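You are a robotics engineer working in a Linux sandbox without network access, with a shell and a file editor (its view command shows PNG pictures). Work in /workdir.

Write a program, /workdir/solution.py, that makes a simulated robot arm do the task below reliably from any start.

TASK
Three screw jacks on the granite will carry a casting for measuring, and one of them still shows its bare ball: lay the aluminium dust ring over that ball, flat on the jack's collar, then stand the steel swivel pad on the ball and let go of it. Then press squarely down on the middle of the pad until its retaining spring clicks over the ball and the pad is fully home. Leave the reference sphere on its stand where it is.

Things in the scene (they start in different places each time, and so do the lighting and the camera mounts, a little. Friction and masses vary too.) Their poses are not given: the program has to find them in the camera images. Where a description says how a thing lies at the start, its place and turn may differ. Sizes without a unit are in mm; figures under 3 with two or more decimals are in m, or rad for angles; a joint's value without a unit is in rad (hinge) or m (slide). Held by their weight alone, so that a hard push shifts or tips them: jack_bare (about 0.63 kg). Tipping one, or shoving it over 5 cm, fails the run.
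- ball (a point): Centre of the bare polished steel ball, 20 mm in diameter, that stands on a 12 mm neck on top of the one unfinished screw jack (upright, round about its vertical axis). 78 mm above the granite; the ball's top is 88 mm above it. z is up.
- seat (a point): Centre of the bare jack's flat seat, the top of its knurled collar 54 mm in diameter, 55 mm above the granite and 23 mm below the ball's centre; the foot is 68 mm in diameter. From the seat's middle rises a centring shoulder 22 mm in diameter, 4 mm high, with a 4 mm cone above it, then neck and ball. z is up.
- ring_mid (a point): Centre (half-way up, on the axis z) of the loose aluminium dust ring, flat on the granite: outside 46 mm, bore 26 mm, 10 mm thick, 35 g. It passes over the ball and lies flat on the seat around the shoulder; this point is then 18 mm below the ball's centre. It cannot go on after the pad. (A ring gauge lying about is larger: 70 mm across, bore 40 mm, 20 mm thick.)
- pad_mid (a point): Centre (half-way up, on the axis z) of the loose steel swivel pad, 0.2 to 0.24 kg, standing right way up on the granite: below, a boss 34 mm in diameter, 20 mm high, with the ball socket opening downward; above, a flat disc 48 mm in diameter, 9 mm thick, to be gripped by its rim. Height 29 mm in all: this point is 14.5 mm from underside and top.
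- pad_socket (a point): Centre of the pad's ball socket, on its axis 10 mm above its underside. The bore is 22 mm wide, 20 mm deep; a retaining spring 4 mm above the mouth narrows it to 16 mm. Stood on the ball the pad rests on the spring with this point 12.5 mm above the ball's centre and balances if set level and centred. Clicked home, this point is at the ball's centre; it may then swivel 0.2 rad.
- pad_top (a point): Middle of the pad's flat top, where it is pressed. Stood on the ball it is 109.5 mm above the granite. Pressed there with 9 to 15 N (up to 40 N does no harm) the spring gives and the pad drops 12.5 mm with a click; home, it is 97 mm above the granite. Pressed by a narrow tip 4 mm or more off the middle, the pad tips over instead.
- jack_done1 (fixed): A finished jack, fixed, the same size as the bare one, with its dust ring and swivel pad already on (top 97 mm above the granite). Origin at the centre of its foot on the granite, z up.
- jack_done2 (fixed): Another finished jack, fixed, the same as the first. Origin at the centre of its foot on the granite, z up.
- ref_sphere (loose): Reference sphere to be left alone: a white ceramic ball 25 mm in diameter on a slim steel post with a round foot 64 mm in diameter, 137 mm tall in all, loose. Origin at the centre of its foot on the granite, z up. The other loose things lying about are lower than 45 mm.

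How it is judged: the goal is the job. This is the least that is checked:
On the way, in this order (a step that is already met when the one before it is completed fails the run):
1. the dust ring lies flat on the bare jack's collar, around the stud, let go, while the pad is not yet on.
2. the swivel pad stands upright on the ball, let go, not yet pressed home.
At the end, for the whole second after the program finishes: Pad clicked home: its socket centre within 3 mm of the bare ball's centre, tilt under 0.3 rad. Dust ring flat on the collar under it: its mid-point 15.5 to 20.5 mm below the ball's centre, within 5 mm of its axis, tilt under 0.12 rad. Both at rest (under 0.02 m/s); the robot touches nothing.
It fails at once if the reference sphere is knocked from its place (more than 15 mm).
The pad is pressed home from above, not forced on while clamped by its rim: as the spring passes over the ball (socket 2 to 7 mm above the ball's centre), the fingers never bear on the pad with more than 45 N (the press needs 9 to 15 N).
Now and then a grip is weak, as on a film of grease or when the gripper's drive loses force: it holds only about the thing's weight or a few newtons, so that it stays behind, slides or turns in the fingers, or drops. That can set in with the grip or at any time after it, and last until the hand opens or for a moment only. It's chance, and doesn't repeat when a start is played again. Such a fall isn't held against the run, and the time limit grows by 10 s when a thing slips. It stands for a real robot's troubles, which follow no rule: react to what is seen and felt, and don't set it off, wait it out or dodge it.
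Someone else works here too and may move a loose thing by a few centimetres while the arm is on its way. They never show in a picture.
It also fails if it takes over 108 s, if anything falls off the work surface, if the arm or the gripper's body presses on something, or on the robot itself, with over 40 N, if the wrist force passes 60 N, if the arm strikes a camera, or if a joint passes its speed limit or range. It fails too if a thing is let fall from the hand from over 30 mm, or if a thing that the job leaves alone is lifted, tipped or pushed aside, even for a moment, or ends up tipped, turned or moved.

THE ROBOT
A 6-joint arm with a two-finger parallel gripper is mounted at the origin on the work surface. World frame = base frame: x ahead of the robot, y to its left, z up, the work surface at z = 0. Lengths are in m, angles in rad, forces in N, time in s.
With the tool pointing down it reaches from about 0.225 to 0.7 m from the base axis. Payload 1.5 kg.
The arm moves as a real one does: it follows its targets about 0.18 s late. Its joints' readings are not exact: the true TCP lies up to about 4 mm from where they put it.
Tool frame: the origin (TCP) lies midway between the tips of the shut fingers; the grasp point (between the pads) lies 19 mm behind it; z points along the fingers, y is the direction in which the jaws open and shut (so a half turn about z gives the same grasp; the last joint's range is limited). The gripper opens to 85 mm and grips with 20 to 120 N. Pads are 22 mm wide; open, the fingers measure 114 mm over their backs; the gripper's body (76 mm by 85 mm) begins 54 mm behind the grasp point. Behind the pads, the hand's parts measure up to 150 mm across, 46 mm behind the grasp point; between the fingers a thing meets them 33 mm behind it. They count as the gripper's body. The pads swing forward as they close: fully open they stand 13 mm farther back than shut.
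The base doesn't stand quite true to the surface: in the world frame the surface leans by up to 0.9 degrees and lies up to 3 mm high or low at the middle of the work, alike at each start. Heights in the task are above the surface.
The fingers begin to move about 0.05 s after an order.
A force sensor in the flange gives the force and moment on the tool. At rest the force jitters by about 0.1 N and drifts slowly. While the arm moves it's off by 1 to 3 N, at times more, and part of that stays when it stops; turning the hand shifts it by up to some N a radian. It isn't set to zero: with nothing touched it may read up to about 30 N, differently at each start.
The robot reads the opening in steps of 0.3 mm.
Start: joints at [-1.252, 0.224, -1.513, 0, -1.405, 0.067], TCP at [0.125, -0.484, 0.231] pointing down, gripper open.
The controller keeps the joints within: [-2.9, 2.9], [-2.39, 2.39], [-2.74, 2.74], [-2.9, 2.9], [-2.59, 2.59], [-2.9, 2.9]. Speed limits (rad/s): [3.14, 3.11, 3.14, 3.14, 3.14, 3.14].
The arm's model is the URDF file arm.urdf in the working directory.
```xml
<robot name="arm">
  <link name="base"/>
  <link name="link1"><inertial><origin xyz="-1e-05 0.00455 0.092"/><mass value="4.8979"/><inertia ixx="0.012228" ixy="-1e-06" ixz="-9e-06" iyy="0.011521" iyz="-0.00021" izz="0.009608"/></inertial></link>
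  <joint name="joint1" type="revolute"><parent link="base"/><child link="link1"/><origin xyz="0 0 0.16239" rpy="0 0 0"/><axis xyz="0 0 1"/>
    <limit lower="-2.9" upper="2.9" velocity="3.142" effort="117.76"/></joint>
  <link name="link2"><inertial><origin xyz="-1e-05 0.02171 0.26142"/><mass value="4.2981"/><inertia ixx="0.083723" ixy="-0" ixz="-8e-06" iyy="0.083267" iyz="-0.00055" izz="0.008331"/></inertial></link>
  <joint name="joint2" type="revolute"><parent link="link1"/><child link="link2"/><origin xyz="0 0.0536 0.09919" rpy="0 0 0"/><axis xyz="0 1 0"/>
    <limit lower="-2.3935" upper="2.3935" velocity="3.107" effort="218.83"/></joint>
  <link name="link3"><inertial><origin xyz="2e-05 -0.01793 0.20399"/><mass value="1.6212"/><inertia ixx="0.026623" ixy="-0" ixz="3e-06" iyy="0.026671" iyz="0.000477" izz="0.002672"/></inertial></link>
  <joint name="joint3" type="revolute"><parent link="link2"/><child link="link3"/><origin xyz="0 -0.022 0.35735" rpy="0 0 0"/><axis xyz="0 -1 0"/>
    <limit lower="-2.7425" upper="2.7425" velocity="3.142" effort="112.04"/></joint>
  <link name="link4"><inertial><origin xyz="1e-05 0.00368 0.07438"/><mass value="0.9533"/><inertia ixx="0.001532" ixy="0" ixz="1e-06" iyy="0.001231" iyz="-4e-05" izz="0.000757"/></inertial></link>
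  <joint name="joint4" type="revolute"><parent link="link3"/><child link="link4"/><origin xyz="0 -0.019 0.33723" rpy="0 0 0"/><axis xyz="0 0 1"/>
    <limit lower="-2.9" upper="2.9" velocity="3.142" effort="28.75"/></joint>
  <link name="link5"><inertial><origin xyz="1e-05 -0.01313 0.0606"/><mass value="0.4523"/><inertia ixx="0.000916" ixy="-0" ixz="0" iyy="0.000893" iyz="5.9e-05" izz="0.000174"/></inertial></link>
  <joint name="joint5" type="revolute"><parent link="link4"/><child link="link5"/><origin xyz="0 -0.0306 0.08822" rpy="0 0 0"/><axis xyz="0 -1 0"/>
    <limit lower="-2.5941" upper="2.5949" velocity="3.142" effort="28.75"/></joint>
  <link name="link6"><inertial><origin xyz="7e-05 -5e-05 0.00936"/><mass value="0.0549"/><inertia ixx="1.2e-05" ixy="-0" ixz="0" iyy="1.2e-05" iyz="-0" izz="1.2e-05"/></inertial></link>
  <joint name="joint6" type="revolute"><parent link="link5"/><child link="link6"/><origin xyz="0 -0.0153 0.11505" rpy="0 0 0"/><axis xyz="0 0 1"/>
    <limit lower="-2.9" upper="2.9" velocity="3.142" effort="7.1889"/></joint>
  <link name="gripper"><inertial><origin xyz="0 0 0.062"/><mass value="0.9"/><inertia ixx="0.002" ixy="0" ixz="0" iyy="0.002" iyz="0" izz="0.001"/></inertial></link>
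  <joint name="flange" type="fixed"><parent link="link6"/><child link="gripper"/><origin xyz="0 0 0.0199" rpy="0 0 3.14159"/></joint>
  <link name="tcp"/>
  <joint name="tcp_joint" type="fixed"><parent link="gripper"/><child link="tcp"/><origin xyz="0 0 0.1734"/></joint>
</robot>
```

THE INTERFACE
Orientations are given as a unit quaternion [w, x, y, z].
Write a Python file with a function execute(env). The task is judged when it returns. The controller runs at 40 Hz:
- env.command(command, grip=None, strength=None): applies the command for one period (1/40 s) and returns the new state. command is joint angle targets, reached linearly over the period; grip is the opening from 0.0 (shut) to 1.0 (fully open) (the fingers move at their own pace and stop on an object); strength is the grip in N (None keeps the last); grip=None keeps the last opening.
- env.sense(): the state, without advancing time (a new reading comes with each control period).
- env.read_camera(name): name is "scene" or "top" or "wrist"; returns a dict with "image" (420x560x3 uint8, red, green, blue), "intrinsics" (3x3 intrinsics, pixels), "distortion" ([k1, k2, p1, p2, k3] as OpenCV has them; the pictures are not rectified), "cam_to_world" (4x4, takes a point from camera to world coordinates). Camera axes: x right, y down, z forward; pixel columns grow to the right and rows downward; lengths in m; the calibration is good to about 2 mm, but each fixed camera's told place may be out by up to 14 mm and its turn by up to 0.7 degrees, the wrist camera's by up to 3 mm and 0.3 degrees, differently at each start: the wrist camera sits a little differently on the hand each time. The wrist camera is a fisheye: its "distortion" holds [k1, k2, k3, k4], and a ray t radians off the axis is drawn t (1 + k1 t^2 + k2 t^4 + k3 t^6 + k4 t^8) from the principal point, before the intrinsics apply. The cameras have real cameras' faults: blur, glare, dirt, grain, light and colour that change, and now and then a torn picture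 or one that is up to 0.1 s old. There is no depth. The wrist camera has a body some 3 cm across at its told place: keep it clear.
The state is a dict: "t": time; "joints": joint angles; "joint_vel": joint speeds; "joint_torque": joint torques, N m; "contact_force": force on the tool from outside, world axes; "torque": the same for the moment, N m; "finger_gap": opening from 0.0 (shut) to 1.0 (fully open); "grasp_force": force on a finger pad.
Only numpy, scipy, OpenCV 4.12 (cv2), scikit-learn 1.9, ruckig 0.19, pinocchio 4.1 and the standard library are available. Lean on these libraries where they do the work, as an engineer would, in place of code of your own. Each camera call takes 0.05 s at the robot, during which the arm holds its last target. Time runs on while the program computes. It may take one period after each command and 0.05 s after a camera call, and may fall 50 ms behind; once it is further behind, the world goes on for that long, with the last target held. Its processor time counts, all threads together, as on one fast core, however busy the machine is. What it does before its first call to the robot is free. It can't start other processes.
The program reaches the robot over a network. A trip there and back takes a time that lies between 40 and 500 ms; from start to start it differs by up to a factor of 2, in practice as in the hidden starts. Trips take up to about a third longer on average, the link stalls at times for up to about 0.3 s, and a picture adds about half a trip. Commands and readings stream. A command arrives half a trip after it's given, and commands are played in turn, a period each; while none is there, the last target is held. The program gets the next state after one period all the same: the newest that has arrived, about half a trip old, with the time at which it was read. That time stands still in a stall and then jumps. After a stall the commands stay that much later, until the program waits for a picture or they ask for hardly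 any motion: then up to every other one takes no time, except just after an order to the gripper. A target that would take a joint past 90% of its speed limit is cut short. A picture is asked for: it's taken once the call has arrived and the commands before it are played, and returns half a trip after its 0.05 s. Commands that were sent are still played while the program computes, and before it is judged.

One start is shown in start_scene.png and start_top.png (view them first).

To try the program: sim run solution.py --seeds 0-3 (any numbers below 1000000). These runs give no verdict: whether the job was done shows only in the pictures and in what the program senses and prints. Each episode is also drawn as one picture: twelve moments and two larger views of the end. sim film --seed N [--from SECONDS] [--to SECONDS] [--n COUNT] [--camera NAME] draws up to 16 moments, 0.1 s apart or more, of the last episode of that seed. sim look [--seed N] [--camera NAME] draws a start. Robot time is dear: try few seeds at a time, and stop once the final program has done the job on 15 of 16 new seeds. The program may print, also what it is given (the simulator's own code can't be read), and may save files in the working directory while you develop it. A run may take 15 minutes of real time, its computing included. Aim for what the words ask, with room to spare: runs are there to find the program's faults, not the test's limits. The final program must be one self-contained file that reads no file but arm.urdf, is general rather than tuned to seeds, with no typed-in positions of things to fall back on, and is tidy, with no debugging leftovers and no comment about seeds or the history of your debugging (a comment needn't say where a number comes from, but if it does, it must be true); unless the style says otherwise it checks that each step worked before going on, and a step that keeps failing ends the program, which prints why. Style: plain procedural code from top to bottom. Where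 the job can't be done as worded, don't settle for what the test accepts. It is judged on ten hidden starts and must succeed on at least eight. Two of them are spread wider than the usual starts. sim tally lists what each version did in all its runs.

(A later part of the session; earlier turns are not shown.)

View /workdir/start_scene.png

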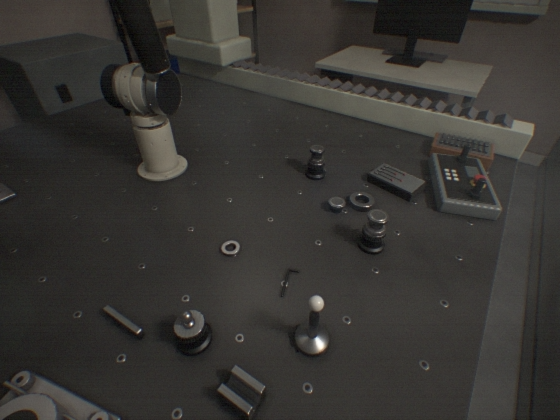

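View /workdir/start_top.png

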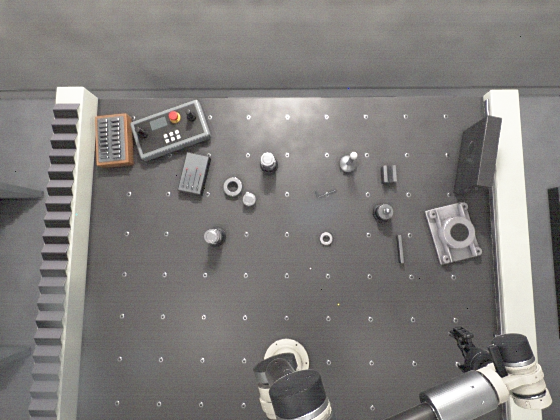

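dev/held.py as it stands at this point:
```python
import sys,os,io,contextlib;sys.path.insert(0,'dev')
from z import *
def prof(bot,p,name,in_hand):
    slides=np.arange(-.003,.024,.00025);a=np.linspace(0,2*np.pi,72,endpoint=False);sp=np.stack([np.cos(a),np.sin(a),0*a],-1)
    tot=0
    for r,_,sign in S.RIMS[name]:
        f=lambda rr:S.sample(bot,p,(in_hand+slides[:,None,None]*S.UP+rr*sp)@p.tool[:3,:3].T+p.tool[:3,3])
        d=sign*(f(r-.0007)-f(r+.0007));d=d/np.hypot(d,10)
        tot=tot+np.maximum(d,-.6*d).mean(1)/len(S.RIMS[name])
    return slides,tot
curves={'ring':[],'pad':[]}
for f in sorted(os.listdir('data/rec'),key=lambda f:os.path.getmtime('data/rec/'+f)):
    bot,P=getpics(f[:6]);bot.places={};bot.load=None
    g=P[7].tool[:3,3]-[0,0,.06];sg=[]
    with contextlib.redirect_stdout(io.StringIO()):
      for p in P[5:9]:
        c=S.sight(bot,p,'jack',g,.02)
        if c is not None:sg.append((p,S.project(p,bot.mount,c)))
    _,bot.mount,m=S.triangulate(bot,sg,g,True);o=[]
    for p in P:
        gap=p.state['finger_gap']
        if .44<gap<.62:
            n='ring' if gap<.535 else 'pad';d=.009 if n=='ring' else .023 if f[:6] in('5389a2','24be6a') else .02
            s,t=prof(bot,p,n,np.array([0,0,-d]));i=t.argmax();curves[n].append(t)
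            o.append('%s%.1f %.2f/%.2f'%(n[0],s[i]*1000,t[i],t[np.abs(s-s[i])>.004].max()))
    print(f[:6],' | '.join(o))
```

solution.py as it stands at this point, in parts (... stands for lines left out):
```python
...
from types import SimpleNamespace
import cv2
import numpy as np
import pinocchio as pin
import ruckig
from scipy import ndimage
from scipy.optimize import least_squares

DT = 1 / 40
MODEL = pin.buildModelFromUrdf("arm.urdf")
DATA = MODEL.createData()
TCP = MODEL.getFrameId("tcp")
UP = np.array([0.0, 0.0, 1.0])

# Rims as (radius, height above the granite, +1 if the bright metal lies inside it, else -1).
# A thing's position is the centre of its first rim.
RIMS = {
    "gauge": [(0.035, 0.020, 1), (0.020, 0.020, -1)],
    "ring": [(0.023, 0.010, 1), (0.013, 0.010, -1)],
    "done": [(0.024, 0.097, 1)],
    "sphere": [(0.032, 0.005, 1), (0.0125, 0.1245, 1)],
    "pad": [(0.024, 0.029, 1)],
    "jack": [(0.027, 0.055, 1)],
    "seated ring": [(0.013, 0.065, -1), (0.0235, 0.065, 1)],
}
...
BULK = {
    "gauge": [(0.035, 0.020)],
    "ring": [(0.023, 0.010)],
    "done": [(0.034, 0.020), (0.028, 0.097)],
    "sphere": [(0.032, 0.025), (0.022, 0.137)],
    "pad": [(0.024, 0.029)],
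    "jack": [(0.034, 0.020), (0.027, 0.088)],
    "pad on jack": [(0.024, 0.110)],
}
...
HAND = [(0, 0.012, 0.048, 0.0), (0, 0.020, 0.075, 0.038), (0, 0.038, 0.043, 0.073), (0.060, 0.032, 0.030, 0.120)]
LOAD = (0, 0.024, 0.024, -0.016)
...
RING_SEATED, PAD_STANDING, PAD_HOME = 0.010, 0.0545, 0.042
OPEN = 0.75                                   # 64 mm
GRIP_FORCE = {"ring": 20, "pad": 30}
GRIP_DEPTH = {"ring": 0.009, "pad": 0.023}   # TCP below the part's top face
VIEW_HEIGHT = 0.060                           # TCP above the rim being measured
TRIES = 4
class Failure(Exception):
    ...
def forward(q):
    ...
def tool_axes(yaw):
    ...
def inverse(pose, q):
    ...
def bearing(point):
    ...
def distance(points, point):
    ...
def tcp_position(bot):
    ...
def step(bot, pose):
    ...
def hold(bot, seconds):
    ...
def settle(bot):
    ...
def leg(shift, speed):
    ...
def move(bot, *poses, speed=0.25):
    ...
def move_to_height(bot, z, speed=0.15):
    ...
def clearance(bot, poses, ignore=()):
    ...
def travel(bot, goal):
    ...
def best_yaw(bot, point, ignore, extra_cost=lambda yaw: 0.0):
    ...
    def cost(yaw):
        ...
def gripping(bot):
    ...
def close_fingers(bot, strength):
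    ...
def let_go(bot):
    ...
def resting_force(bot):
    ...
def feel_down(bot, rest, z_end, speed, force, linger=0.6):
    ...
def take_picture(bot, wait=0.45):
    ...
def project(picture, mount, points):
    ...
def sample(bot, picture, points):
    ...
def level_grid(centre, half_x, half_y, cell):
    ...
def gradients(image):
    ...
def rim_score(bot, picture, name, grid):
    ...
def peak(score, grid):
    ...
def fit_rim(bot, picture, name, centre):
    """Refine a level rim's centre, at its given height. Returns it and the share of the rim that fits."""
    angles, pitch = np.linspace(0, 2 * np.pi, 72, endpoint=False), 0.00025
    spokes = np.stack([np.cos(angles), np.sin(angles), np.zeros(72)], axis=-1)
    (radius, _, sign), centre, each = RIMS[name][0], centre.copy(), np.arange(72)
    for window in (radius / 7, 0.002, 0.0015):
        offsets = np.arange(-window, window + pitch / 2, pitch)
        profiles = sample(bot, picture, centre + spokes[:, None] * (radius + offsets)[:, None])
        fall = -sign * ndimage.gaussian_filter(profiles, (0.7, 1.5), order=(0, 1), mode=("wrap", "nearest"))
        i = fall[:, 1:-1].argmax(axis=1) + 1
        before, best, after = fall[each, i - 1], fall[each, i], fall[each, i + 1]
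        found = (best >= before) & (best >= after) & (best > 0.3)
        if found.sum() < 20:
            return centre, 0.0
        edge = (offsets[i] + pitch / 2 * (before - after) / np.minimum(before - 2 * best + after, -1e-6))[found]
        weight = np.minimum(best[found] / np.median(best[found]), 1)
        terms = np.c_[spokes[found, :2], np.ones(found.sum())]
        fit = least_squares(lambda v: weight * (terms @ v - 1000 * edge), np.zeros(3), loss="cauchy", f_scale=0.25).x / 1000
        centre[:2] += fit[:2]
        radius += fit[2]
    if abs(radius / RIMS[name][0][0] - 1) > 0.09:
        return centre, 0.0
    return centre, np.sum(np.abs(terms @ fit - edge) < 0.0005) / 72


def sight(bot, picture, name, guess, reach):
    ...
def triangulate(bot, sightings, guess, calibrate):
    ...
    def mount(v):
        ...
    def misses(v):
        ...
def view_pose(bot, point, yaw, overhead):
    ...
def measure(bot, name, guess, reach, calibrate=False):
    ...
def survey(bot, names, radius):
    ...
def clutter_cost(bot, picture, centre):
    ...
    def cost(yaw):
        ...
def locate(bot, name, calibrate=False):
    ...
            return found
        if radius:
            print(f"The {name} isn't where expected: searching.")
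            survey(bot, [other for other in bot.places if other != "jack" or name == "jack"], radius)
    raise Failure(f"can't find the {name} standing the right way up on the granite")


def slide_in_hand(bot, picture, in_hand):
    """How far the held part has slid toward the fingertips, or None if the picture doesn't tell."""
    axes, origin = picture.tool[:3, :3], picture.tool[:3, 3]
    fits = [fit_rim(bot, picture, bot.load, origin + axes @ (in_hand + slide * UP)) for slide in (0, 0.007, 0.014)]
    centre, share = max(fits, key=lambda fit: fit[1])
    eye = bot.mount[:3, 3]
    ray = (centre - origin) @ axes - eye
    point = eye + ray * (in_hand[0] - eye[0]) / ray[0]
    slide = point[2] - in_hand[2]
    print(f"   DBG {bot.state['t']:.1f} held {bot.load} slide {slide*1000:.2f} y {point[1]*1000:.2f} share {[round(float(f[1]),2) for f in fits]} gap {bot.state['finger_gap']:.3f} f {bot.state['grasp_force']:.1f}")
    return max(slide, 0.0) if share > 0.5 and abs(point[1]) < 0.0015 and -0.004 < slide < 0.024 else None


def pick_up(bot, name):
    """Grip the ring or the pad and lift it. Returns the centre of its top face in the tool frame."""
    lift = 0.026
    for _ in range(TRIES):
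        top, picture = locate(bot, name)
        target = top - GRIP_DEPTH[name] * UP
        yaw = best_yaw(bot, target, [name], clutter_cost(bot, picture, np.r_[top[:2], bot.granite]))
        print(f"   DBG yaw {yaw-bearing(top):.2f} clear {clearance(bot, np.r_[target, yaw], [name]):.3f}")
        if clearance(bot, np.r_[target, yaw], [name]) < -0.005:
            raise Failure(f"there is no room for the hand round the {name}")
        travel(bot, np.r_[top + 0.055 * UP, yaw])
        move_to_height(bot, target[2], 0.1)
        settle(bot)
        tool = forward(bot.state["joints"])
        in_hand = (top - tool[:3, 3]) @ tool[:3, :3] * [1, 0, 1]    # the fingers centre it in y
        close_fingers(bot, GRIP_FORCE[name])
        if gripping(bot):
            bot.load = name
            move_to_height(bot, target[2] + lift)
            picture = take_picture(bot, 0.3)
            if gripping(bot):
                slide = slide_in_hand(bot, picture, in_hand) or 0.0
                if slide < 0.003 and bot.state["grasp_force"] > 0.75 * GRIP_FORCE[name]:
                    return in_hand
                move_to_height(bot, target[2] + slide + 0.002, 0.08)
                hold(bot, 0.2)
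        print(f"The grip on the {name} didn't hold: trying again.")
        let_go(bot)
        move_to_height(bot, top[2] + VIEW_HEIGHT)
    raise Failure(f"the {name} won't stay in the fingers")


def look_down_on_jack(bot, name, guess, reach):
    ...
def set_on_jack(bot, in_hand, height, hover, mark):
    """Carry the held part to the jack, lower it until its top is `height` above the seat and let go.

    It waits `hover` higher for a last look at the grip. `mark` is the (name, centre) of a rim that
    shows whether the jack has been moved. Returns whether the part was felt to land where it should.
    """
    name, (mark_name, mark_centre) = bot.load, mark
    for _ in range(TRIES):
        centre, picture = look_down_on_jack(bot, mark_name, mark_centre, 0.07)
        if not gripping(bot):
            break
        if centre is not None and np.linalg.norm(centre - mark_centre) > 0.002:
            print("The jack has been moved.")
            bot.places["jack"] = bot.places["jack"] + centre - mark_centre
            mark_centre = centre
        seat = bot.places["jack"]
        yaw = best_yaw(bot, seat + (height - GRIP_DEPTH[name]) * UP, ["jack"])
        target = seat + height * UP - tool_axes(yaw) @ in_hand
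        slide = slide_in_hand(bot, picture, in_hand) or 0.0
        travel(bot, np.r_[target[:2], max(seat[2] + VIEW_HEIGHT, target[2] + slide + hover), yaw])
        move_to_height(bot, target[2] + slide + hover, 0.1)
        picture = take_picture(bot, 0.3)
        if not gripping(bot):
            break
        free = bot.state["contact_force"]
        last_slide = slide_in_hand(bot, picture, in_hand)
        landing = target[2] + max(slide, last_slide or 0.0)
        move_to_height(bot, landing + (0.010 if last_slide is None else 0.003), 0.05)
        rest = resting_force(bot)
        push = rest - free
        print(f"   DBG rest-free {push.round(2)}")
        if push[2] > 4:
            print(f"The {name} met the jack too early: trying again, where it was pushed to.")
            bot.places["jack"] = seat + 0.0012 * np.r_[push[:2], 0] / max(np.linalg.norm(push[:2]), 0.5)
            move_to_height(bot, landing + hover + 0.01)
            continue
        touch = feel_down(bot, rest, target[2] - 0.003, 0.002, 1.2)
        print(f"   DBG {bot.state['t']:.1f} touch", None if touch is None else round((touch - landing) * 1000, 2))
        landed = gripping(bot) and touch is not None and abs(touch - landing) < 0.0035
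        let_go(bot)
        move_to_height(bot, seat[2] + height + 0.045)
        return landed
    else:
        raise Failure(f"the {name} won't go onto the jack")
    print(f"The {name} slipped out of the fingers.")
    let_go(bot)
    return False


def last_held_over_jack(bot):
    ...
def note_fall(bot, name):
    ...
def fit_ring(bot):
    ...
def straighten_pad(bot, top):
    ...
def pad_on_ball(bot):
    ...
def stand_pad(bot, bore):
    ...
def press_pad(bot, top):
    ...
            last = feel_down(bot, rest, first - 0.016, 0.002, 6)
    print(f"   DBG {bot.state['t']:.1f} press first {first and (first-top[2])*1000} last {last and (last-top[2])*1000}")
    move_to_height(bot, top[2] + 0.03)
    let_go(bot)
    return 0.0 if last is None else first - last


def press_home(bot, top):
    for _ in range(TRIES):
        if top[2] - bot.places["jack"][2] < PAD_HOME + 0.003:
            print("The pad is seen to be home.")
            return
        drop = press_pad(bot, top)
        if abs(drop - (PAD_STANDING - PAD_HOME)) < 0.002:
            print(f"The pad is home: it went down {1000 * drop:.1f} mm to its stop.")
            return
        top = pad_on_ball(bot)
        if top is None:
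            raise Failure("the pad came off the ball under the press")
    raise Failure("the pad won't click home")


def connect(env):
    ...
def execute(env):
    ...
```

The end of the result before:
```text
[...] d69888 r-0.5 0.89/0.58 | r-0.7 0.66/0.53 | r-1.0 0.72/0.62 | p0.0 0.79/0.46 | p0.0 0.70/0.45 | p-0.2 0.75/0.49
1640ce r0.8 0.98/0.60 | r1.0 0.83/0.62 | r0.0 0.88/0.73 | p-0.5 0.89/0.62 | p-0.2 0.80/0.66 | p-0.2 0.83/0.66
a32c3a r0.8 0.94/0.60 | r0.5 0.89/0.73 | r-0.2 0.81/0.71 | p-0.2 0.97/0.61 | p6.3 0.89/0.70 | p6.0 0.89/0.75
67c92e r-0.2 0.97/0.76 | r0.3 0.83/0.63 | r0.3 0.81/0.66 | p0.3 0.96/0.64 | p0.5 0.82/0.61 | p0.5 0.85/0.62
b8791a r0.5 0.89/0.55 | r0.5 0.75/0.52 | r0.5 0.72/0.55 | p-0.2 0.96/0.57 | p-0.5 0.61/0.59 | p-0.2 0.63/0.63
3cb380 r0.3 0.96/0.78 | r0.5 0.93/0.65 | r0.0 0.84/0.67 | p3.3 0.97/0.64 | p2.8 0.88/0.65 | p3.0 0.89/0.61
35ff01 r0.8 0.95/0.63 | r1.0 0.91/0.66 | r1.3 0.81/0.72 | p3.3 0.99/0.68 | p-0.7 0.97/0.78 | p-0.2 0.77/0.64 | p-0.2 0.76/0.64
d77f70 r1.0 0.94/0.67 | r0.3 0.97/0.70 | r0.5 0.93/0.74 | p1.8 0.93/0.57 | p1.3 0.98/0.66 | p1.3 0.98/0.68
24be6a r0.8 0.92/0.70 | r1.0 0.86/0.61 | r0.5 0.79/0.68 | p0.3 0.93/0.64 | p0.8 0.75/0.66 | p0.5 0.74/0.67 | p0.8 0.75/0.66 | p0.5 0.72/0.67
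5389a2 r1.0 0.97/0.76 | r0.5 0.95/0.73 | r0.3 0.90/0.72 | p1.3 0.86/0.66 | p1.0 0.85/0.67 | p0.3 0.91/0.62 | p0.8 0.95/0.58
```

```bash
cd /workdir; python - <<'E'
s=open('dev/held.py').read()
s=s.replace("tot=tot+np.maximum(d,-.6*d).mean(1)/len(S.RIMS[name])","e=np.maximum(d,-.8*d);tot=tot+np.sqrt(e[:,sp[:,0]>.3].mean(1)*e[:,sp[:,0]<-.3].mean(1))/len(S.RIMS[name])")
open('dev/held2.py','w').write(s)
E
python dev/held2.py
```

```text
cbb44c r0.0 0.93/0.51 | r0.0 0.89/0.53 | r-0.2 0.92/0.63 | p1.0 0.95/0.54 | p0.5 0.94/0.55 | p0.8 0.93/0.52
254bfb r0.3 0.79/0.41 | r0.5 0.83/0.49 | r0.0 0.73/0.46 | p0.5 0.67/0.60 | p7.8 0.72/0.59 | p1.8 0.72/0.66
ce9151 r-1.5 0.94/0.63 | r-1.5 0.70/0.52 | r-1.0 0.80/0.54 | p-0.2 0.81/0.58 | p-0.2 0.67/0.63 | p0.3 0.73/0.66
bf8fe3 r-0.2 0.98/0.63 | r-1.0 0.96/0.69 | r-1.2 0.82/0.72 | p-0.5 0.94/0.69 | p7.5 0.76/0.76 | p-0.5 0.83/0.79
74afb7 r-0.5 0.92/0.58 | r0.5 0.93/0.59 | r1.3 0.82/0.63 | r0.8 0.82/0.58 | p1.0 0.84/0.44 | p5.5 0.68/0.66 | p13.5 0.73/0.67
c60c4d r0.0 0.98/0.64 | r0.3 0.92/0.57 | r0.0 0.93/0.69 | p0.5 0.91/0.63 | p1.0 0.88/0.70 | p0.5 0.87/0.73
d69888 r-0.5 0.90/0.50 | r-0.7 0.72/0.52 | r-1.2 0.78/0.64 | p0.0 0.78/0.43 | p0.0 0.70/0.46 | p-0.2 0.76/0.54
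1640ce r0.5 0.98/0.51 | r1.0 0.81/0.58 | r0.0 0.91/0.73 | p-0.5 0.87/0.65 | p2.3 0.78/0.68 | p-0.2 0.83/0.68
a32c3a r0.8 0.93/0.54 | r0.5 0.89/0.67 | r-0.2 0.82/0.71 | p-0.2 0.97/0.55 | p6.3 0.87/0.64 | p6.0 0.87/0.74
67c92e r-0.2 0.96/0.68 | r0.0 0.81/0.60 | r-0.2 0.85/0.69 | p0.0 0.96/0.62 | p0.3 0.81/0.61 | p0.5 0.85/0.61
b8791a r0.5 0.92/0.50 | r1.0 0.77/0.52 | r0.8 0.73/0.52 | p-0.5 0.96/0.55 | p-0.2 0.63/0.58 | p0.0 0.64/0.63
3cb380 r0.0 0.97/0.74 | r0.5 0.93/0.58 | r0.0 0.86/0.66 | p3.3 0.97/0.57 | p2.8 0.86/0.65 | p2.8 0.87/0.67
35ff01 r0.0 0.96/0.62 | r1.0 0.89/0.60 | r1.3 0.80/0.68 | p3.3 0.99/0.65 | p-1.0 0.97/0.80 | p-0.2 0.73/0.62 | p0.0 0.72/0.65
d77f70 r0.8 0.95/0.55 | r0.3 0.97/0.61 | r0.5 0.95/0.72 | p1.8 0.94/0.54 | p1.0 0.99/0.65 | p1.3 0.99/0.70
24be6a r0.3 0.94/0.63 | r0.8 0.89/0.64 | r0.5 0.80/0.65 | p-0.2 0.95/0.67 | p0.5 0.78/0.68 | p0.5 0.75/0.69 | p0.5 0.78/0.69 | p0.8 0.73/0.68
5389a2 r1.0 0.97/0.69 | r0.3 0.94/0.68 | r0.3 0.90/0.69 | p1.3 0.83/0.60 | p1.0 0.82/0.60 | p0.3 0.90/0.56 | p0.3 0.94/0.60
```

```bash
cd /workdir; python - <<'E'
import re
s=open('solution.py').read()
def rep(a,b):
    global s
    assert s.count(a)==1,a
    s=s.replace(a,b)
a=s.index("def slide_in_hand");b=s.index("def pick_up")
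s=s[:a]+'''def slide_in_hand(bot, picture, in_hand):
    """How far the held part has slid toward the fingertips; a cautious 10 mm if it can't be made out."""
    slides, match = np.arange(-0.003, 0.024, 0.00025), 0.0
    centres = in_hand + slides[:, None, None] * UP
    for radius, _, sign in RIMS[bot.load]:
        inside, outside = (sample(bot, picture, (centres + r * SPOKES) @ picture.tool[:3, :3].T + picture.tool[:3, 3])
                           for r in (radius - 0.0007, radius + 0.0007))
        contrast = sign * (inside - outside) / np.hypot(inside - outside, 10)
        # In the hand's shadow the metal can be darker than what lies behind it.
        match = match + np.maximum(contrast, -0.6 * contrast).mean(axis=1) / len(RIMS[bot.load])
    return max(slides[match.argmax()], 0.0) if match.max() > 0.5 else 0.010


'''+s[b:]
rep('''UP = np.array([0.0, 0.0, 1.0])
''','''UP = np.array([0.0, 0.0, 1.0])
SPOKES = np.array([[np.cos(angle), np.sin(angle), 0.0] for angle in np.radians(np.arange(0, 360, 5))])
''')
rep('''    angles, pitch = np.linspace(0, 2 * np.pi, 72, endpoint=False), 0.00025
    spokes = np.stack([np.cos(angles), np.sin(angles), np.zeros(72)], axis=-1)
    (radius, _, sign), centre, each = RIMS[name][0], centre.copy(), np.arange(72)
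''','''    radius, _, sign = RIMS[name][0]
    centre, each, pitch = centre.copy(), np.arange(len(SPOKES)), 0.00025
''')
rep("centre + spokes[:, None]","centre + SPOKES[:, None]");rep("spokes[found, :2]","SPOKES[found, :2]");rep("< 0.0005) / 72","< 0.0005) / len(SPOKES)")
rep('''    lift = 0.026
    for _ in range(TRIES):''','''    for attempt in range(TRIES):''')
rep("target[2] + lift)","target[2] + 0.026)")
rep('''                slide = slide_in_hand(bot, picture, in_hand) or 0.0
                if slide < 0.003 and bot.state["grasp_force"] > 0.75 * GRIP_FORCE[name]:''','''                slide = slide_in_hand(bot, picture, in_hand)
                firm = bot.state["grasp_force"] > 0.75 * GRIP_FORCE[name]
                if firm and (slide < 0.004 or attempt > 0):    # a slide is allowed for at the jack''')
rep("        slide = slide_in_hand(bot, picture, in_hand) or 0.0\n","        slide = slide_in_hand(bot, picture, in_hand)\n")
rep('''        last_slide = slide_in_hand(bot, picture, in_hand)
        landing = target[2] + max(slide, last_slide or 0.0)
        move_to_height(bot, landing + (0.010 if last_slide is None else 0.003), 0.05)
''','''        slide = max(slide, slide_in_hand(bot, picture, in_hand))
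        move_to_height(bot, target[2] + slide + 0.003, 0.05)
''')
rep("move_to_height(bot, landing + hover + 0.01)","move_to_height(bot, target[2] + slide + hover + 0.01)")
rep("target[2] - 0.003, 0.002, 1.2)","target[2] - 0.003, 0.0025, 1.2)")
rep("        landed = gripping(bot) and touch is not None and abs(touch - landing) < 0.0035\n",'''        landed = gripping(bot) and touch is not None
        if landed and touch - target[2] > 0.003:
            print(f"The {name} had slid {1000 * (touch - target[2]):.0f} mm in the fingers.")
''')
rep("Returns whether the part was felt to land where it should.","Returns whether the part was felt to land.")
rep('''def press_home(bot, top):
''','''def press_home(bot, top):
    """Press until the pad is felt, or else seen, to have dropped to its stop."""
''')
s=''.join(l for l in s.splitlines(True) if 'DBG' not in l)
open('solution.py','w').write(s)
E
cat solution.py; awk 'length>125' solution.py
```

```text
"""Fit the dust ring and the swivel pad to the bare screw jack, then press the pad home.

Every part is round and is found by the rim of its top face in the wrist camera's pictures.
Positions are kept in the frame that the joint readings give, and each is measured from close
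by, so that the arm's own error drops out. A pose is [x, y, z, yaw], the tool pointing down.
"""
from types import SimpleNamespace

import cv2
import numpy as np
import pinocchio as pin
import ruckig
from scipy import ndimage
from scipy.optimize import least_squares

DT = 1 / 40
MODEL = pin.buildModelFromUrdf("arm.urdf")
DATA = MODEL.createData()
TCP = MODEL.getFrameId("tcp")
UP = np.array([0.0, 0.0, 1.0])
SPOKES = np.array([[np.cos(angle), np.sin(angle), 0.0] for angle in np.radians(np.arange(0, 360, 5))])

# Rims as (radius, height above the granite, +1 if the bright metal lies inside it, else -1).
# A thing's position is the centre of its first rim.
RIMS = {
    "gauge": [(0.035, 0.020, 1), (0.020, 0.020, -1)],
    "ring": [(0.023, 0.010, 1), (0.013, 0.010, -1)],
    "done": [(0.024, 0.097, 1)],
    "sphere": [(0.032, 0.005, 1), (0.0125, 0.1245, 1)],
    "pad": [(0.024, 0.029, 1)],
    "jack": [(0.027, 0.055, 1)],
    "seated ring": [(0.013, 0.065, -1), (0.0235, 0.065, 1)],
}
# Upright cylinders (radius, height) that the hand keeps out of.
BULK = {
    "gauge": [(0.035, 0.020)],
    "ring": [(0.023, 0.010)],
    "done": [(0.034, 0.020), (0.028, 0.097)],
    "sphere": [(0.032, 0.025), (0.022, 0.137)],
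    "pad": [(0.024, 0.029)],
    "jack": [(0.034, 0.020), (0.027, 0.088)],
    "pad on jack": [(0.024, 0.110)],
}
# Boxes round the fingers, their links, the body and the camera, in the tool frame:
# middle in x, half size in x, half size in y, height of the underside above the TCP.
HAND = [(0, 0.012, 0.048, 0.0), (0, 0.020, 0.075, 0.038), (0, 0.038, 0.043, 0.073), (0.060, 0.032, 0.030, 0.120)]
LOAD = (0, 0.024, 0.024, -0.016)
# Heights of a part's top face above the seat.
RING_SEATED, PAD_STANDING, PAD_HOME = 0.010, 0.0545, 0.042

OPEN = 0.75                                   # 64 mm
GRIP_FORCE = {"ring": 20, "pad": 30}
GRIP_DEPTH = {"ring": 0.009, "pad": 0.023}   # TCP below the part's top face
VIEW_HEIGHT = 0.060                           # TCP above the rim being measured
TRIES = 4


class Failure(Exception):
    """A step that can't be completed."""


# ---------------------------------------------------------------- kinematics and motion

def forward(q):
    pin.framesForwardKinematics(MODEL, DATA, np.asarray(q, float))
    return DATA.oMf[TCP].homogeneous.copy()


def tool_axes(yaw):
    c, s = np.cos(yaw), np.sin(yaw)
    return np.array([[c, s, 0], [s, -c, 0], [0, 0, -1.0]])


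def inverse(pose, q):
    for _ in range(30):
        tool = forward(q)
        error = np.r_[pose[:3] - tool[:3, 3], pin.log3(tool_axes(pose[3]) @ tool[:3, :3].T)]
        if np.abs(error).max() < 1e-6 and np.all(np.abs(q) < MODEL.upperPositionLimit - 0.02):
            return q
        q = q + np.linalg.solve(pin.computeFrameJacobian(MODEL, DATA, q, TCP, pin.LOCAL_WORLD_ALIGNED), error)
    raise Failure(f"the pose {pose.round(3)} is out of reach")


def bearing(point):
    return np.arctan2(point[1], point[0])


def distance(points, point):
    """Distance as seen from above."""
    return np.linalg.norm(points[..., :2] - point[:2], axis=-1)


def tcp_position(bot):
    return forward(bot.state["joints"])[:3, 3]


def step(bot, pose):
    """Go to a nearby pose in one period, or in several if a joint would be too fast."""
    q = inverse(pose, bot.q)
    periods = int(np.abs(q - bot.q).max() / (2.4 * DT)) + 1
    for target in np.linspace(bot.q, q, periods + 1)[1:]:
        bot.state = bot.env.command(target, bot.grip, bot.strength)
    bot.q, bot.pose = q, np.array(pose)
    if gripping(bot):
        bot.last_held_at = tcp_position(bot)


def hold(bot, seconds):
    for _ in range(round(seconds / DT)):
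        step(bot, bot.pose)


def settle(bot):
    """Wait until the readings show the arm at rest on its target."""
    for _ in range(60):
        step(bot, bot.pose)
        if np.linalg.norm(tcp_position(bot) - bot.pose[:3]) < 0.0003 and np.abs(bot.state["joint_vel"]).max() < 0.006:
            return


def leg(shift, speed):
    """Samples of a straight, jerk-limited move by `shift`, from rest to rest."""
    duration = max(np.linalg.norm(shift[:3]) / speed, abs(shift[3]) / 2.0, 1e-4)
    request, profile = ruckig.InputParameter(1), ruckig.Trajectory(1)
    request.target_position = [duration]
    request.max_velocity, request.max_acceleration, request.max_jerk = [1.0], [3.5], [30.0]
    ruckig.Ruckig(1).calculate(request, profile)
    times = np.arange(0, profile.duration + DT, DT)
    return np.outer([profile.at_time(min(t, profile.duration))[0][0] / duration for t in times], shift)


def move(bot, *poses, speed=0.25):
    """Run through the poses in straight lines, rounding the corners a little."""
    path, overlap = bot.pose[None].copy(), 7
    for pose in poses:
        if np.abs(pose - path[-1]).max() < 1e-5:
            continue
        samples = leg(pose - path[-1], speed)
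        start = max(len(path) - min(overlap, len(samples)), 0)
        path = np.vstack([path, np.repeat(path[-1:], start + len(samples) - len(path), axis=0)])
        path[start:] += samples
    for pose in path[1:]:
        step(bot, pose)


def move_to_height(bot, z, speed=0.15):
    move(bot, np.r_[bot.pose[:2], z, bot.pose[3]], speed=speed)


def clearance(bot, poses, ignore=()):
    """Least distance between the hand, at any of the poses, and the things found so far."""
    poses, least = np.atleast_2d(poses), np.inf
    c, s = np.cos(poses[:, 3]), np.sin(poses[:, 3])
    for name, place in bot.places.items():
        if name in ignore or name == bot.load:
            continue
        dx, dy = (place[:2] - poses[:, :2]).T
        for middle, half_x, half_y, underside in HAND + [LOAD] * bool(bot.load):
            to_axis = np.hypot(np.maximum(np.abs(c * dx + s * dy - middle) - half_x, 0),
                               np.maximum(np.abs(c * dy - s * dx) - half_y, 0))
            for radius, top in BULK[name.rstrip("12")]:
                least = min(least, np.maximum(to_axis - radius, poses[:, 2] + underside - top - bot.granite).min())
    return least


def travel(bot, goal):
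    """Go to the goal, or as low over it as is clear, passing above whatever is in the way."""
    goal, start = np.array(goal, float), bot.pose
    while clearance(bot, goal) < 0.015:
        goal[2] += 0.005
    speed = 0.25 if bot.load else 0.4
    above_clutter = bot.granite + (0.075 if bot.load else 0.060)
    if min(start[2], goal[2]) > above_clutter and clearance(bot, np.linspace(start, goal, 60)) >= 0.015:
        return move(bot, goal, speed=speed)
    z = max(start[2], goal[2], above_clutter + 0.01)
    while clearance(bot, np.linspace(np.r_[start[:2], z, start[3]], np.r_[goal[:2], z, goal[3]], 60)) < 0.02:
        z += 0.005
    move(bot, np.r_[start[:2], z, start[3]], np.r_[goal[:2], z, goal[3]], goal, speed=speed)


def best_yaw(bot, point, ignore, extra_cost=lambda yaw: 0.0):
    """The turn of the hand that leaves most room with the TCP at the point."""
    def cost(yaw):
        crowding = max(0.025 - clearance(bot, np.r_[point, yaw], ignore), 0) / 0.02
        return crowding ** 2 + extra_cost(yaw) + 0.02 * abs(yaw - bearing(point))
    return min(bearing(point) + np.linspace(-2.4, 2.4, 49), key=cost)


# ---------------------------------------------------------------- touch

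def gripping(bot):
    """Whether the fingers stand about as far apart as the ring or the pad is wide."""
    return 0.44 < bot.state["finger_gap"] < 0.62


def close_fingers(bot, strength):
    """Shut the fingers and wait until the readings show that they have moved and stopped."""
    bot.grip, bot.strength = 0.0, strength
    gap, since = bot.state["finger_gap"], bot.state["t"]
    for _ in range(80):
        step(bot, bot.pose)
        if abs(bot.state["finger_gap"] - gap) > 0.005:
            gap, since = bot.state["finger_gap"], bot.state["t"]
        elif gap < OPEN - 0.05 and bot.state["t"] - since > 0.1:
            return


def let_go(bot):
    bot.grip, bot.load = OPEN, None
    hold(bot, 0.45)


def resting_force(bot):
    settle(bot)
    readings = []
    for _ in range(8):
        step(bot, bot.pose)
        readings.append(bot.state["contact_force"])
    return np.mean(readings, axis=0)


def feel_down(bot, rest, z_end, speed, force, linger=0.6):
    """Creep down until pushed back by `force`. Returns the TCP's height then, or None at z_end.

    The readings come late, so it goes on listening for `linger` seconds after the last command.
    """
    heights = [*np.arange(bot.pose[2], z_end, -speed * DT), *[min(z_end, bot.pose[2])] * round(linger / DT)]
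    pushes = [0.0, 0.0]
    for z in heights:
        step(bot, np.r_[bot.pose[:2], z, bot.pose[3]])
        pushes.append((bot.state["contact_force"] - rest)[2])
        if np.median(pushes[-3:]) > force:
            return tcp_position(bot)[2]
    return None


# ---------------------------------------------------------------- vision

def take_picture(bot, wait=0.45):
    """A wrist picture, after the arm has had `wait` seconds to catch up with its target."""
    hold(bot, wait)
    frame = bot.env.read_camera("wrist")
    bot.state = bot.env.sense()
    grey = cv2.GaussianBlur(frame["image"].astype(np.float32).mean(axis=2), (0, 0), 0.6)
    return SimpleNamespace(grey=grey, intrinsics=frame["intrinsics"], distortion=frame["distortion"],
                           tool=frame["cam_to_world"] @ np.linalg.inv(bot.told_mount))


def project(picture, mount, points):
    """Pixels of world points in the fisheye picture."""
    camera = picture.tool @ mount
    x, y, z = np.moveaxis((points - camera[:3, 3]) @ camera[:3, :3], -1, 0)
    off_axis = np.hypot(x, y) + 1e-12
    angle = np.arctan2(off_axis, z)
    scale = angle * np.polyval([*picture.distortion[3::-1], 1.0], angle * angle) / off_axis
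    k = picture.intrinsics
    return np.stack([k[0, 0] * scale * x + k[0, 2], k[1, 1] * scale * y + k[1, 2]], axis=-1)


def sample(bot, picture, points):
    pixels = project(picture, bot.mount, points).astype(np.float32)
    return cv2.remap(picture.grey, pixels, None, cv2.INTER_CUBIC, borderMode=cv2.BORDER_REPLICATE)


def level_grid(centre, half_x, half_y, cell):
    x, y = np.mgrid[-half_x:half_x:cell, -half_y:half_y:cell]
    return np.stack([x, y, np.zeros_like(x)], axis=-1) + centre


def gradients(image):
    return cv2.Sobel(image, cv2.CV_32F, 0, 1, scale=1 / 8), cv2.Sobel(image, cv2.CV_32F, 1, 0, scale=1 / 8)


def rim_score(bot, picture, name, grid):
    """How well the edges match the thing's rims (up to 1), its first rim centred at each grid point."""
    cell, total = grid[1, 0, 0] - grid[0, 0, 0], 0.0
    for radius, height, sign in RIMS[name]:
        gx, gy = gradients(sample(bot, picture, grid + (height - RIMS[name][0][1]) * UP))
        norm = np.sqrt(gx * gx + gy * gy + (1000 * cell) ** 2)
        gx, gy = gx / norm, gy / norm
        half = int(radius / cell) + 4
        x, y = np.mgrid[-half:half + 1, -half:half + 1] * cell
        angle = np.arctan2(y, x)
        band = np.exp(-0.5 * ((np.hypot(x, y) - radius) / 0.0012) ** 2)
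        for field, pattern in ((gx * gx - gy * gy, np.cos(2 * angle)), (2 * gx * gy, np.sin(2 * angle)),
                               (gx, -sign * np.cos(angle)), (gy, -sign * np.sin(angle))):
            total = total + cv2.filter2D(field, -1, pattern * band / band.sum())
    return total / (2 * len(RIMS[name]))


def peak(score, grid):
    index = np.unravel_index(score.argmax(), score.shape)
    return grid[index].copy(), score[index]


def fit_rim(bot, picture, name, centre):
    """Refine a level rim's centre, at its given height. Returns it and the share of the rim that fits."""
    radius, _, sign = RIMS[name][0]
    centre, each, pitch = centre.copy(), np.arange(len(SPOKES)), 0.00025
    for window in (radius / 7, 0.002, 0.0015):
        offsets = np.arange(-window, window + pitch / 2, pitch)
        profiles = sample(bot, picture, centre + SPOKES[:, None] * (radius + offsets)[:, None])
        fall = -sign * ndimage.gaussian_filter(profiles, (0.7, 1.5), order=(0, 1), mode=("wrap", "nearest"))
        i = fall[:, 1:-1].argmax(axis=1) + 1
        before, best, after = fall[each, i - 1], fall[each, i], fall[each, i + 1]
        found = (best >= before) & (best >= after) & (best > 0.3)
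        if found.sum() < 20:
            return centre, 0.0
        edge = (offsets[i] + pitch / 2 * (before - after) / np.minimum(before - 2 * best + after, -1e-6))[found]
        weight = np.minimum(best[found] / np.median(best[found]), 1)
        terms = np.c_[SPOKES[found, :2], np.ones(found.sum())]
        fit = least_squares(lambda v: weight * (terms @ v - 1000 * edge), np.zeros(3), loss="cauchy", f_scale=0.25).x / 1000
        centre[:2] += fit[:2]
        radius += fit[2]
    if abs(radius / RIMS[name][0][0] - 1) > 0.09:
        return centre, 0.0
    return centre, np.sum(np.abs(terms @ fit - edge) < 0.0005) / len(SPOKES)


def sight(bot, picture, name, guess, reach):
    """The centre of the thing's rim within `reach` of the guess and at its height, or None."""
    grid = level_grid(guess, reach + 0.03, reach + 0.03, 0.00125)
    score = rim_score(bot, picture, name, grid)
    score[distance(grid, guess) > reach] = -1
    for other, place in bot.places.items():
        if other not in (name, bot.load, "jack", "pad on jack"):
            score[distance(grid, place) < 0.03] = -1
    rough, match = peak(score, grid)
    centre, share = fit_rim(bot, picture, name, rough)
    return centre if match > 0.4 and share > 0.55 else None


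def triangulate(bot, sightings, guess, calibrate):
    """The point seen in all (picture, pixel) sightings, the camera's mount and the worst miss in pixels."""
    def mount(v):
        if not calibrate:
            return bot.mount
        return bot.told_mount @ pin.SE3(pin.exp3(v[6:] / 1000), v[3:6] / 1000).homogeneous

    def misses(v):
        return np.concatenate([project(picture, mount(v), guess + v[:3] / 1000) - pixel for picture, pixel in sightings])

    v = least_squares(lambda v: np.r_[misses(v) / 0.12, v[3:6] / 1.5, v[6:] / 2.5], np.zeros(9)).x
    return guess + v[:3] / 1000, mount(v), np.abs(misses(v)).max()


def view_pose(bot, point, yaw, overhead):
    """A pose with the camera (if `overhead`) or else the TCP straight above the point."""
    offset = tool_axes(yaw) @ bot.mount[:3, 3] * [1, 1, 0] if overhead else 0
    return np.r_[point - offset + VIEW_HEIGHT * UP, yaw]


def measure(bot, name, guess, reach, calibrate=False):
    """Triangulate a rim's centre from close by. Returns it and the most overhead picture, or None.

    With `calibrate` the hand also turns about the rim, which shows how the camera really sits.
    """
    views = [(0, True), (0, False), (0.8, True), (0.8, False), (-0.8, True), (-0.8, False)]
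    if calibrate:
        views = [(0, True), (-1.3, False), (0, False), (1.3, False), (0.6, True), (0.6, False), (-0.7, False), (-1.6, False)]
    sightings, blanks, needed = [], 0, 4 if calibrate else 2
    for turn, overhead in views:
        travel(bot, view_pose(bot, guess, bearing(guess) + turn, overhead))
        picture = take_picture(bot)
        centre = sight(bot, picture, name, guess, reach)
        if centre is None:
            blanks += 1
            if blanks == 3:
                return None
            continue
        if np.linalg.norm(centre - guess) > 0.012:
            sightings = []
        guess = centre
        sightings = (sightings + [(picture, project(picture, bot.mount, centre))])[-needed:]
        eyes = np.array([(seen.tool @ bot.mount)[:2, 3] for seen, _ in sightings])
        if len(sightings) < needed or np.linalg.norm(np.ptp(eyes, axis=0)) < 0.04:
            continue
        point, mount, miss = triangulate(bot, sightings, guess, calibrate)
        if miss < 0.5 and abs(point[2] - guess[2]) < 0.018:
            bot.mount = mount
            return point, sightings[distance(eyes, point).argmin()][0]
    return None


def survey(bot, names, radius):
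    """Sweep the hand along an arc and note roughly where the named things are, the clearest first."""
    sweep = [-0.66, -0.22, 0.22, 0.66]
    pictures = []
    for angle in sweep if bearing(bot.pose) < 0 else sweep[::-1]:
        travel(bot, [radius * np.cos(angle), radius * np.sin(angle), 0.19, angle])
        pictures.append(take_picture(bot, 0.25))
    grid = level_grid(np.array([0.50, 0, 0]), 0.32, 0.56, 0.002)
    eyes = [(picture.tool @ bot.mount)[:3, 3] for picture in pictures]
    weights = [(eye[2] / np.linalg.norm(grid - eye, axis=-1)) ** 6 for eye in eyes]
    scores = {}
    for kind in {name.rstrip("12") for name in names}:
        level = grid + (bot.granite + RIMS[kind][0][1]) * UP
        spread = [cv2.dilate(rim_score(bot, picture, kind, level), np.ones((5, 5))) for picture in pictures]
        scores[kind] = cv2.GaussianBlur(np.average(spread, axis=0, weights=weights), (0, 0), 1.5)
    bot.places = {name: place for name, place in bot.places.items() if name not in names}
    for _ in names:
        free = np.ones(grid.shape[:2], bool)
        for place in bot.places.values():
            free &= distance(grid, place) > 0.045
        peaks = {name: peak(scores[name.rstrip("12")] * free, grid) for name in names if name not in bot.places}
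        name = max(peaks, key=lambda name: peaks[name][1])
        bot.places[name] = peaks[name][0] + (bot.granite + RIMS[name.rstrip("12")][0][1]) * UP


def clutter_cost(bot, picture, centre):
    """A function of yaw: the share of the ground under the open fingers that shows edges."""
    grid = level_grid(centre, 0.065, 0.065, 0.001)
    edges = np.hypot(*gradients(cv2.GaussianBlur(sample(bot, picture, grid), (0, 0), 1.3)))
    busy = np.clip(edges / (3 * np.median(edges) + 0.6) - 0.7, 0, 1)

    def cost(yaw):
        x, y, _ = np.moveaxis(np.abs((grid - centre) @ tool_axes(yaw)), -1, 0)
        return 2 * busy[(x < 0.017) & (y > 0.031) & (y < 0.054)].mean()
    return cost


# ---------------------------------------------------------------- the job

def locate(bot, name, calibrate=False):
    """Measure a thing that stands on the granite, searching afresh if it isn't near where it was."""
    for radius in (0.40, 0.52, None):
        found = measure(bot, name, bot.places[name], 0.12, calibrate)
        if found:
            bot.places[name] = found[0]
            bot.granite = found[0][2] - RIMS[name][0][1]
            return found
        if radius:
            print(f"The {name} isn't where expected: searching.")
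            survey(bot, [other for other in bot.places if other != "jack" or name == "jack"], radius)
    raise Failure(f"can't find the {name} standing the right way up on the granite")


def slide_in_hand(bot, picture, in_hand):
    """How far the held part has slid toward the fingertips; a cautious 10 mm if it can't be made out."""
    slides, match = np.arange(-0.003, 0.024, 0.00025), 0.0
    centres = in_hand + slides[:, None, None] * UP
    for radius, _, sign in RIMS[bot.load]:
        inside, outside = (sample(bot, picture, (centres + r * SPOKES) @ picture.tool[:3, :3].T + picture.tool[:3, 3])
                           for r in (radius - 0.0007, radius + 0.0007))
        contrast = sign * (inside - outside) / np.hypot(inside - outside, 10)
        # In the hand's shadow the metal can be darker than what lies behind it.
        match = match + np.maximum(contrast, -0.6 * contrast).mean(axis=1) / len(RIMS[bot.load])
    return max(slides[match.argmax()], 0.0) if match.max() > 0.5 else 0.010


def pick_up(bot, name):
    """Grip the ring or the pad and lift it. Returns the centre of its top face in the tool frame."""
    for attempt in range(TRIES):
        top, picture = locate(bot, name)
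        target = top - GRIP_DEPTH[name] * UP
        yaw = best_yaw(bot, target, [name], clutter_cost(bot, picture, np.r_[top[:2], bot.granite]))
        if clearance(bot, np.r_[target, yaw], [name]) < -0.005:
            raise Failure(f"there is no room for the hand round the {name}")
        travel(bot, np.r_[top + 0.055 * UP, yaw])
        move_to_height(bot, target[2], 0.1)
        settle(bot)
        tool = forward(bot.state["joints"])
        in_hand = (top - tool[:3, 3]) @ tool[:3, :3] * [1, 0, 1]    # the fingers centre it in y
        close_fingers(bot, GRIP_FORCE[name])
        if gripping(bot):
            bot.load = name
            move_to_height(bot, target[2] + 0.026)
            picture = take_picture(bot, 0.3)
            if gripping(bot):
                slide = slide_in_hand(bot, picture, in_hand)
                firm = bot.state["grasp_force"] > 0.75 * GRIP_FORCE[name]
                if firm and (slide < 0.004 or attempt > 0):    # a slide is allowed for at the jack
                    return in_hand
                move_to_height(bot, target[2] + slide + 0.002, 0.08)
                hold(bot, 0.2)
        print(f"The grip on the {name} didn't hold: trying again.")
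        let_go(bot)
        move_to_height(bot, top[2] + VIEW_HEIGHT)
    raise Failure(f"the {name} won't stay in the fingers")


def look_down_on_jack(bot, name, guess, reach):
    """Sight the seat or the seated ring from straight above. Returns its centre, or None, and the picture."""
    for turn in (0.0, 0.8):
        travel(bot, view_pose(bot, np.r_[guess[:2], bot.places["jack"][2]], bearing(guess) + turn, True))
        picture = take_picture(bot)
        centre = sight(bot, picture, name, guess, reach)
        if centre is not None or (bot.load and not gripping(bot)):
            break
    return centre, picture


def set_on_jack(bot, in_hand, height, hover, mark):
    """Carry the held part to the jack, lower it until its top is `height` above the seat and let go.

    It waits `hover` higher for a last look at the grip. `mark` is the (name, centre) of a rim that
    shows whether the jack has been moved. Returns whether the part was felt to land.
    """
    name, (mark_name, mark_centre) = bot.load, mark
    for _ in range(TRIES):
        centre, picture = look_down_on_jack(bot, mark_name, mark_centre, 0.07)
        if not gripping(bot):
            break
        if centre is not None and np.linalg.norm(centre - mark_centre) > 0.002:
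            print("The jack has been moved.")
            bot.places["jack"] = bot.places["jack"] + centre - mark_centre
            mark_centre = centre
        seat = bot.places["jack"]
        yaw = best_yaw(bot, seat + (height - GRIP_DEPTH[name]) * UP, ["jack"])
        target = seat + height * UP - tool_axes(yaw) @ in_hand
        slide = slide_in_hand(bot, picture, in_hand)
        travel(bot, np.r_[target[:2], max(seat[2] + VIEW_HEIGHT, target[2] + slide + hover), yaw])
        move_to_height(bot, target[2] + slide + hover, 0.1)
        picture = take_picture(bot, 0.3)
        if not gripping(bot):
            break
        free = bot.state["contact_force"]
        slide = max(slide, slide_in_hand(bot, picture, in_hand))
        move_to_height(bot, target[2] + slide + 0.003, 0.05)
        rest = resting_force(bot)
        push = rest - free
        if push[2] > 4:
            print(f"The {name} met the jack too early: trying again, where it was pushed to.")
            bot.places["jack"] = seat + 0.0012 * np.r_[push[:2], 0] / max(np.linalg.norm(push[:2]), 0.5)
            move_to_height(bot, target[2] + slide + hover + 0.01)
            continue
        touch = feel_down(bot, rest, target[2] - 0.003, 0.0025, 1.2)
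        landed = gripping(bot) and touch is not None
        if landed and touch - target[2] > 0.003:
            print(f"The {name} had slid {1000 * (touch - target[2]):.0f} mm in the fingers.")
        let_go(bot)
        move_to_height(bot, seat[2] + height + 0.045)
        return landed
    else:
        raise Failure(f"the {name} won't go onto the jack")
    print(f"The {name} slipped out of the fingers.")
    let_go(bot)
    return False


def last_held_over_jack(bot):
    return distance(bot.last_held_at, bot.places["jack"]) < 0.04


def note_fall(bot, name):
    """Expect a lost part below the last place where the fingers held it."""
    bot.places[name] = np.r_[bot.last_held_at[:2], bot.granite + RIMS[name][0][1]]


def fit_ring(bot):
    """Lay the ring on the seat. Returns the centre of its bore there."""
    for _ in range(TRIES):
        in_hand = pick_up(bot, "ring")
        landed = set_on_jack(bot, in_hand, RING_SEATED, 0.036, ("jack", bot.places["jack"]))
        del bot.places["ring"]
        if last_held_over_jack(bot):
            expected = bot.places["jack"] + RING_SEATED * UP
            bore, _ = look_down_on_jack(bot, "seated ring", expected, 0.006)
            if bore is not None and np.linalg.norm(bore - expected) < 0.004:
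                return bore
            if bore is None and landed:
                return expected
        note_fall(bot, "ring")
    raise Failure("the ring won't lie on the seat")


def straighten_pad(bot, top):
    """Pinch a leaning pad, along its lean, about the ball's axis, which swings it upright."""
    seat = bot.places["jack"]
    lean = bearing(top - seat)
    target = seat + (PAD_STANDING - GRIP_DEPTH["pad"]) * UP
    yaw = best_yaw(bot, target, ["jack", "pad on jack"], lambda yaw: 5 * np.cos(yaw - lean) ** 2)
    bot.grip = 1.0
    travel(bot, np.r_[seat + (PAD_STANDING + 0.03) * UP, yaw])
    move_to_height(bot, target[2], 0.08)
    bot.strength = 20
    for opening in np.linspace(0.85, 0.56, 30):
        bot.grip = opening
        step(bot, bot.pose)
    hold(bot, 0.3)
    let_go(bot)
    move_to_height(bot, top[2] + 0.045)


def pad_on_ball(bot):
    """The centre of the pad's top if it is on the ball, upright, or None if it is not on the ball."""
    for _ in range(TRIES):
        seat = bot.places["jack"]
        bot.places["pad on jack"] = seat
        found = measure(bot, "pad", seat + PAD_STANDING * UP, 0.02)
        if found is None:
            del bot.places["pad on jack"]
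            return None
        top = found[0]
        if distance(top, seat) < 0.0035 or top[2] - seat[2] < (PAD_STANDING + PAD_HOME) / 2:
            return top
        print("The pad leans: straightening it.")
        straighten_pad(bot, top)
    raise Failure("the pad won't stand upright on the ball")


def stand_pad(bot, bore):
    """Stand the pad on the ball. Returns the centre of its top there."""
    bore_offset = bore - bot.places["jack"]
    for _ in range(TRIES):
        in_hand = pick_up(bot, "pad")
        set_on_jack(bot, in_hand, PAD_STANDING, 0.012, ("seated ring", bot.places["jack"] + bore_offset))
        del bot.places["pad"]
        top = pad_on_ball(bot) if last_held_over_jack(bot) else None
        if top is not None:
            return top
        note_fall(bot, "pad")
    raise Failure("the pad won't stay on the ball")


def press_pad(bot, top):
    """Press the pad's middle with the shut fingertips. Returns how far it was felt to go down."""
    yaw = best_yaw(bot, top - 0.0125 * UP, ["jack", "pad on jack"])
    bot.grip, bot.strength = 0.0, 40
    travel(bot, np.r_[top + 0.025 * UP, yaw])
    move_to_height(bot, top[2] + 0.0055, 0.08)
    rest = resting_force(bot)
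    first = feel_down(bot, rest, top[2] - 0.006, 0.004, 2)
    last = None
    if first is not None:
        last = feel_down(bot, rest, first - 0.0095, 0.004, 22, linger=0.5)
        if last is None:
            last = feel_down(bot, rest, first - 0.016, 0.002, 6)
    move_to_height(bot, top[2] + 0.03)
    let_go(bot)
    return 0.0 if last is None else first - last


def press_home(bot, top):
    """Press until the pad is felt, or else seen, to have dropped to its stop."""
    for _ in range(TRIES):
        if top[2] - bot.places["jack"][2] < PAD_HOME + 0.003:
            print("The pad is seen to be home.")
            return
        drop = press_pad(bot, top)
        if abs(drop - (PAD_STANDING - PAD_HOME)) < 0.002:
            print(f"The pad is home: it went down {1000 * drop:.1f} mm to its stop.")
            return
        top = pad_on_ball(bot)
        if top is None:
            raise Failure("the pad came off the ball under the press")
    raise Failure("the pad won't click home")


def connect(env):
    """Everything the program keeps track of."""
    state = env.sense()
    tool = forward(state["joints"])
    mount = np.linalg.inv(tool) @ env.read_camera("wrist")["cam_to_world"]
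    return SimpleNamespace(
        env=env, state=state, q=np.array(state["joints"]), pose=np.r_[tool[:3, 3], bearing(tool[:, 0])],
        grip=OPEN, strength=30, load=None, last_held_at=None,
        told_mount=mount, mount=mount, places={}, granite=0.0)


def execute(env):
    bot = connect(env)
    try:
        survey(bot, ["gauge", "ring", "done1", "done2", "sphere", "pad", "jack"], 0.46)
        locate(bot, "jack", calibrate=True)
        bore = fit_ring(bot)
        print("The ring lies on the seat.")
        top = stand_pad(bot, bore)
        print(f"The pad is on the ball, its top {1000 * (top - bot.places['jack'])[2]:.1f} mm above the seat.")
        press_home(bot, top)
    except Failure as failure:
        print(f"Stopped: {failure}.")
```

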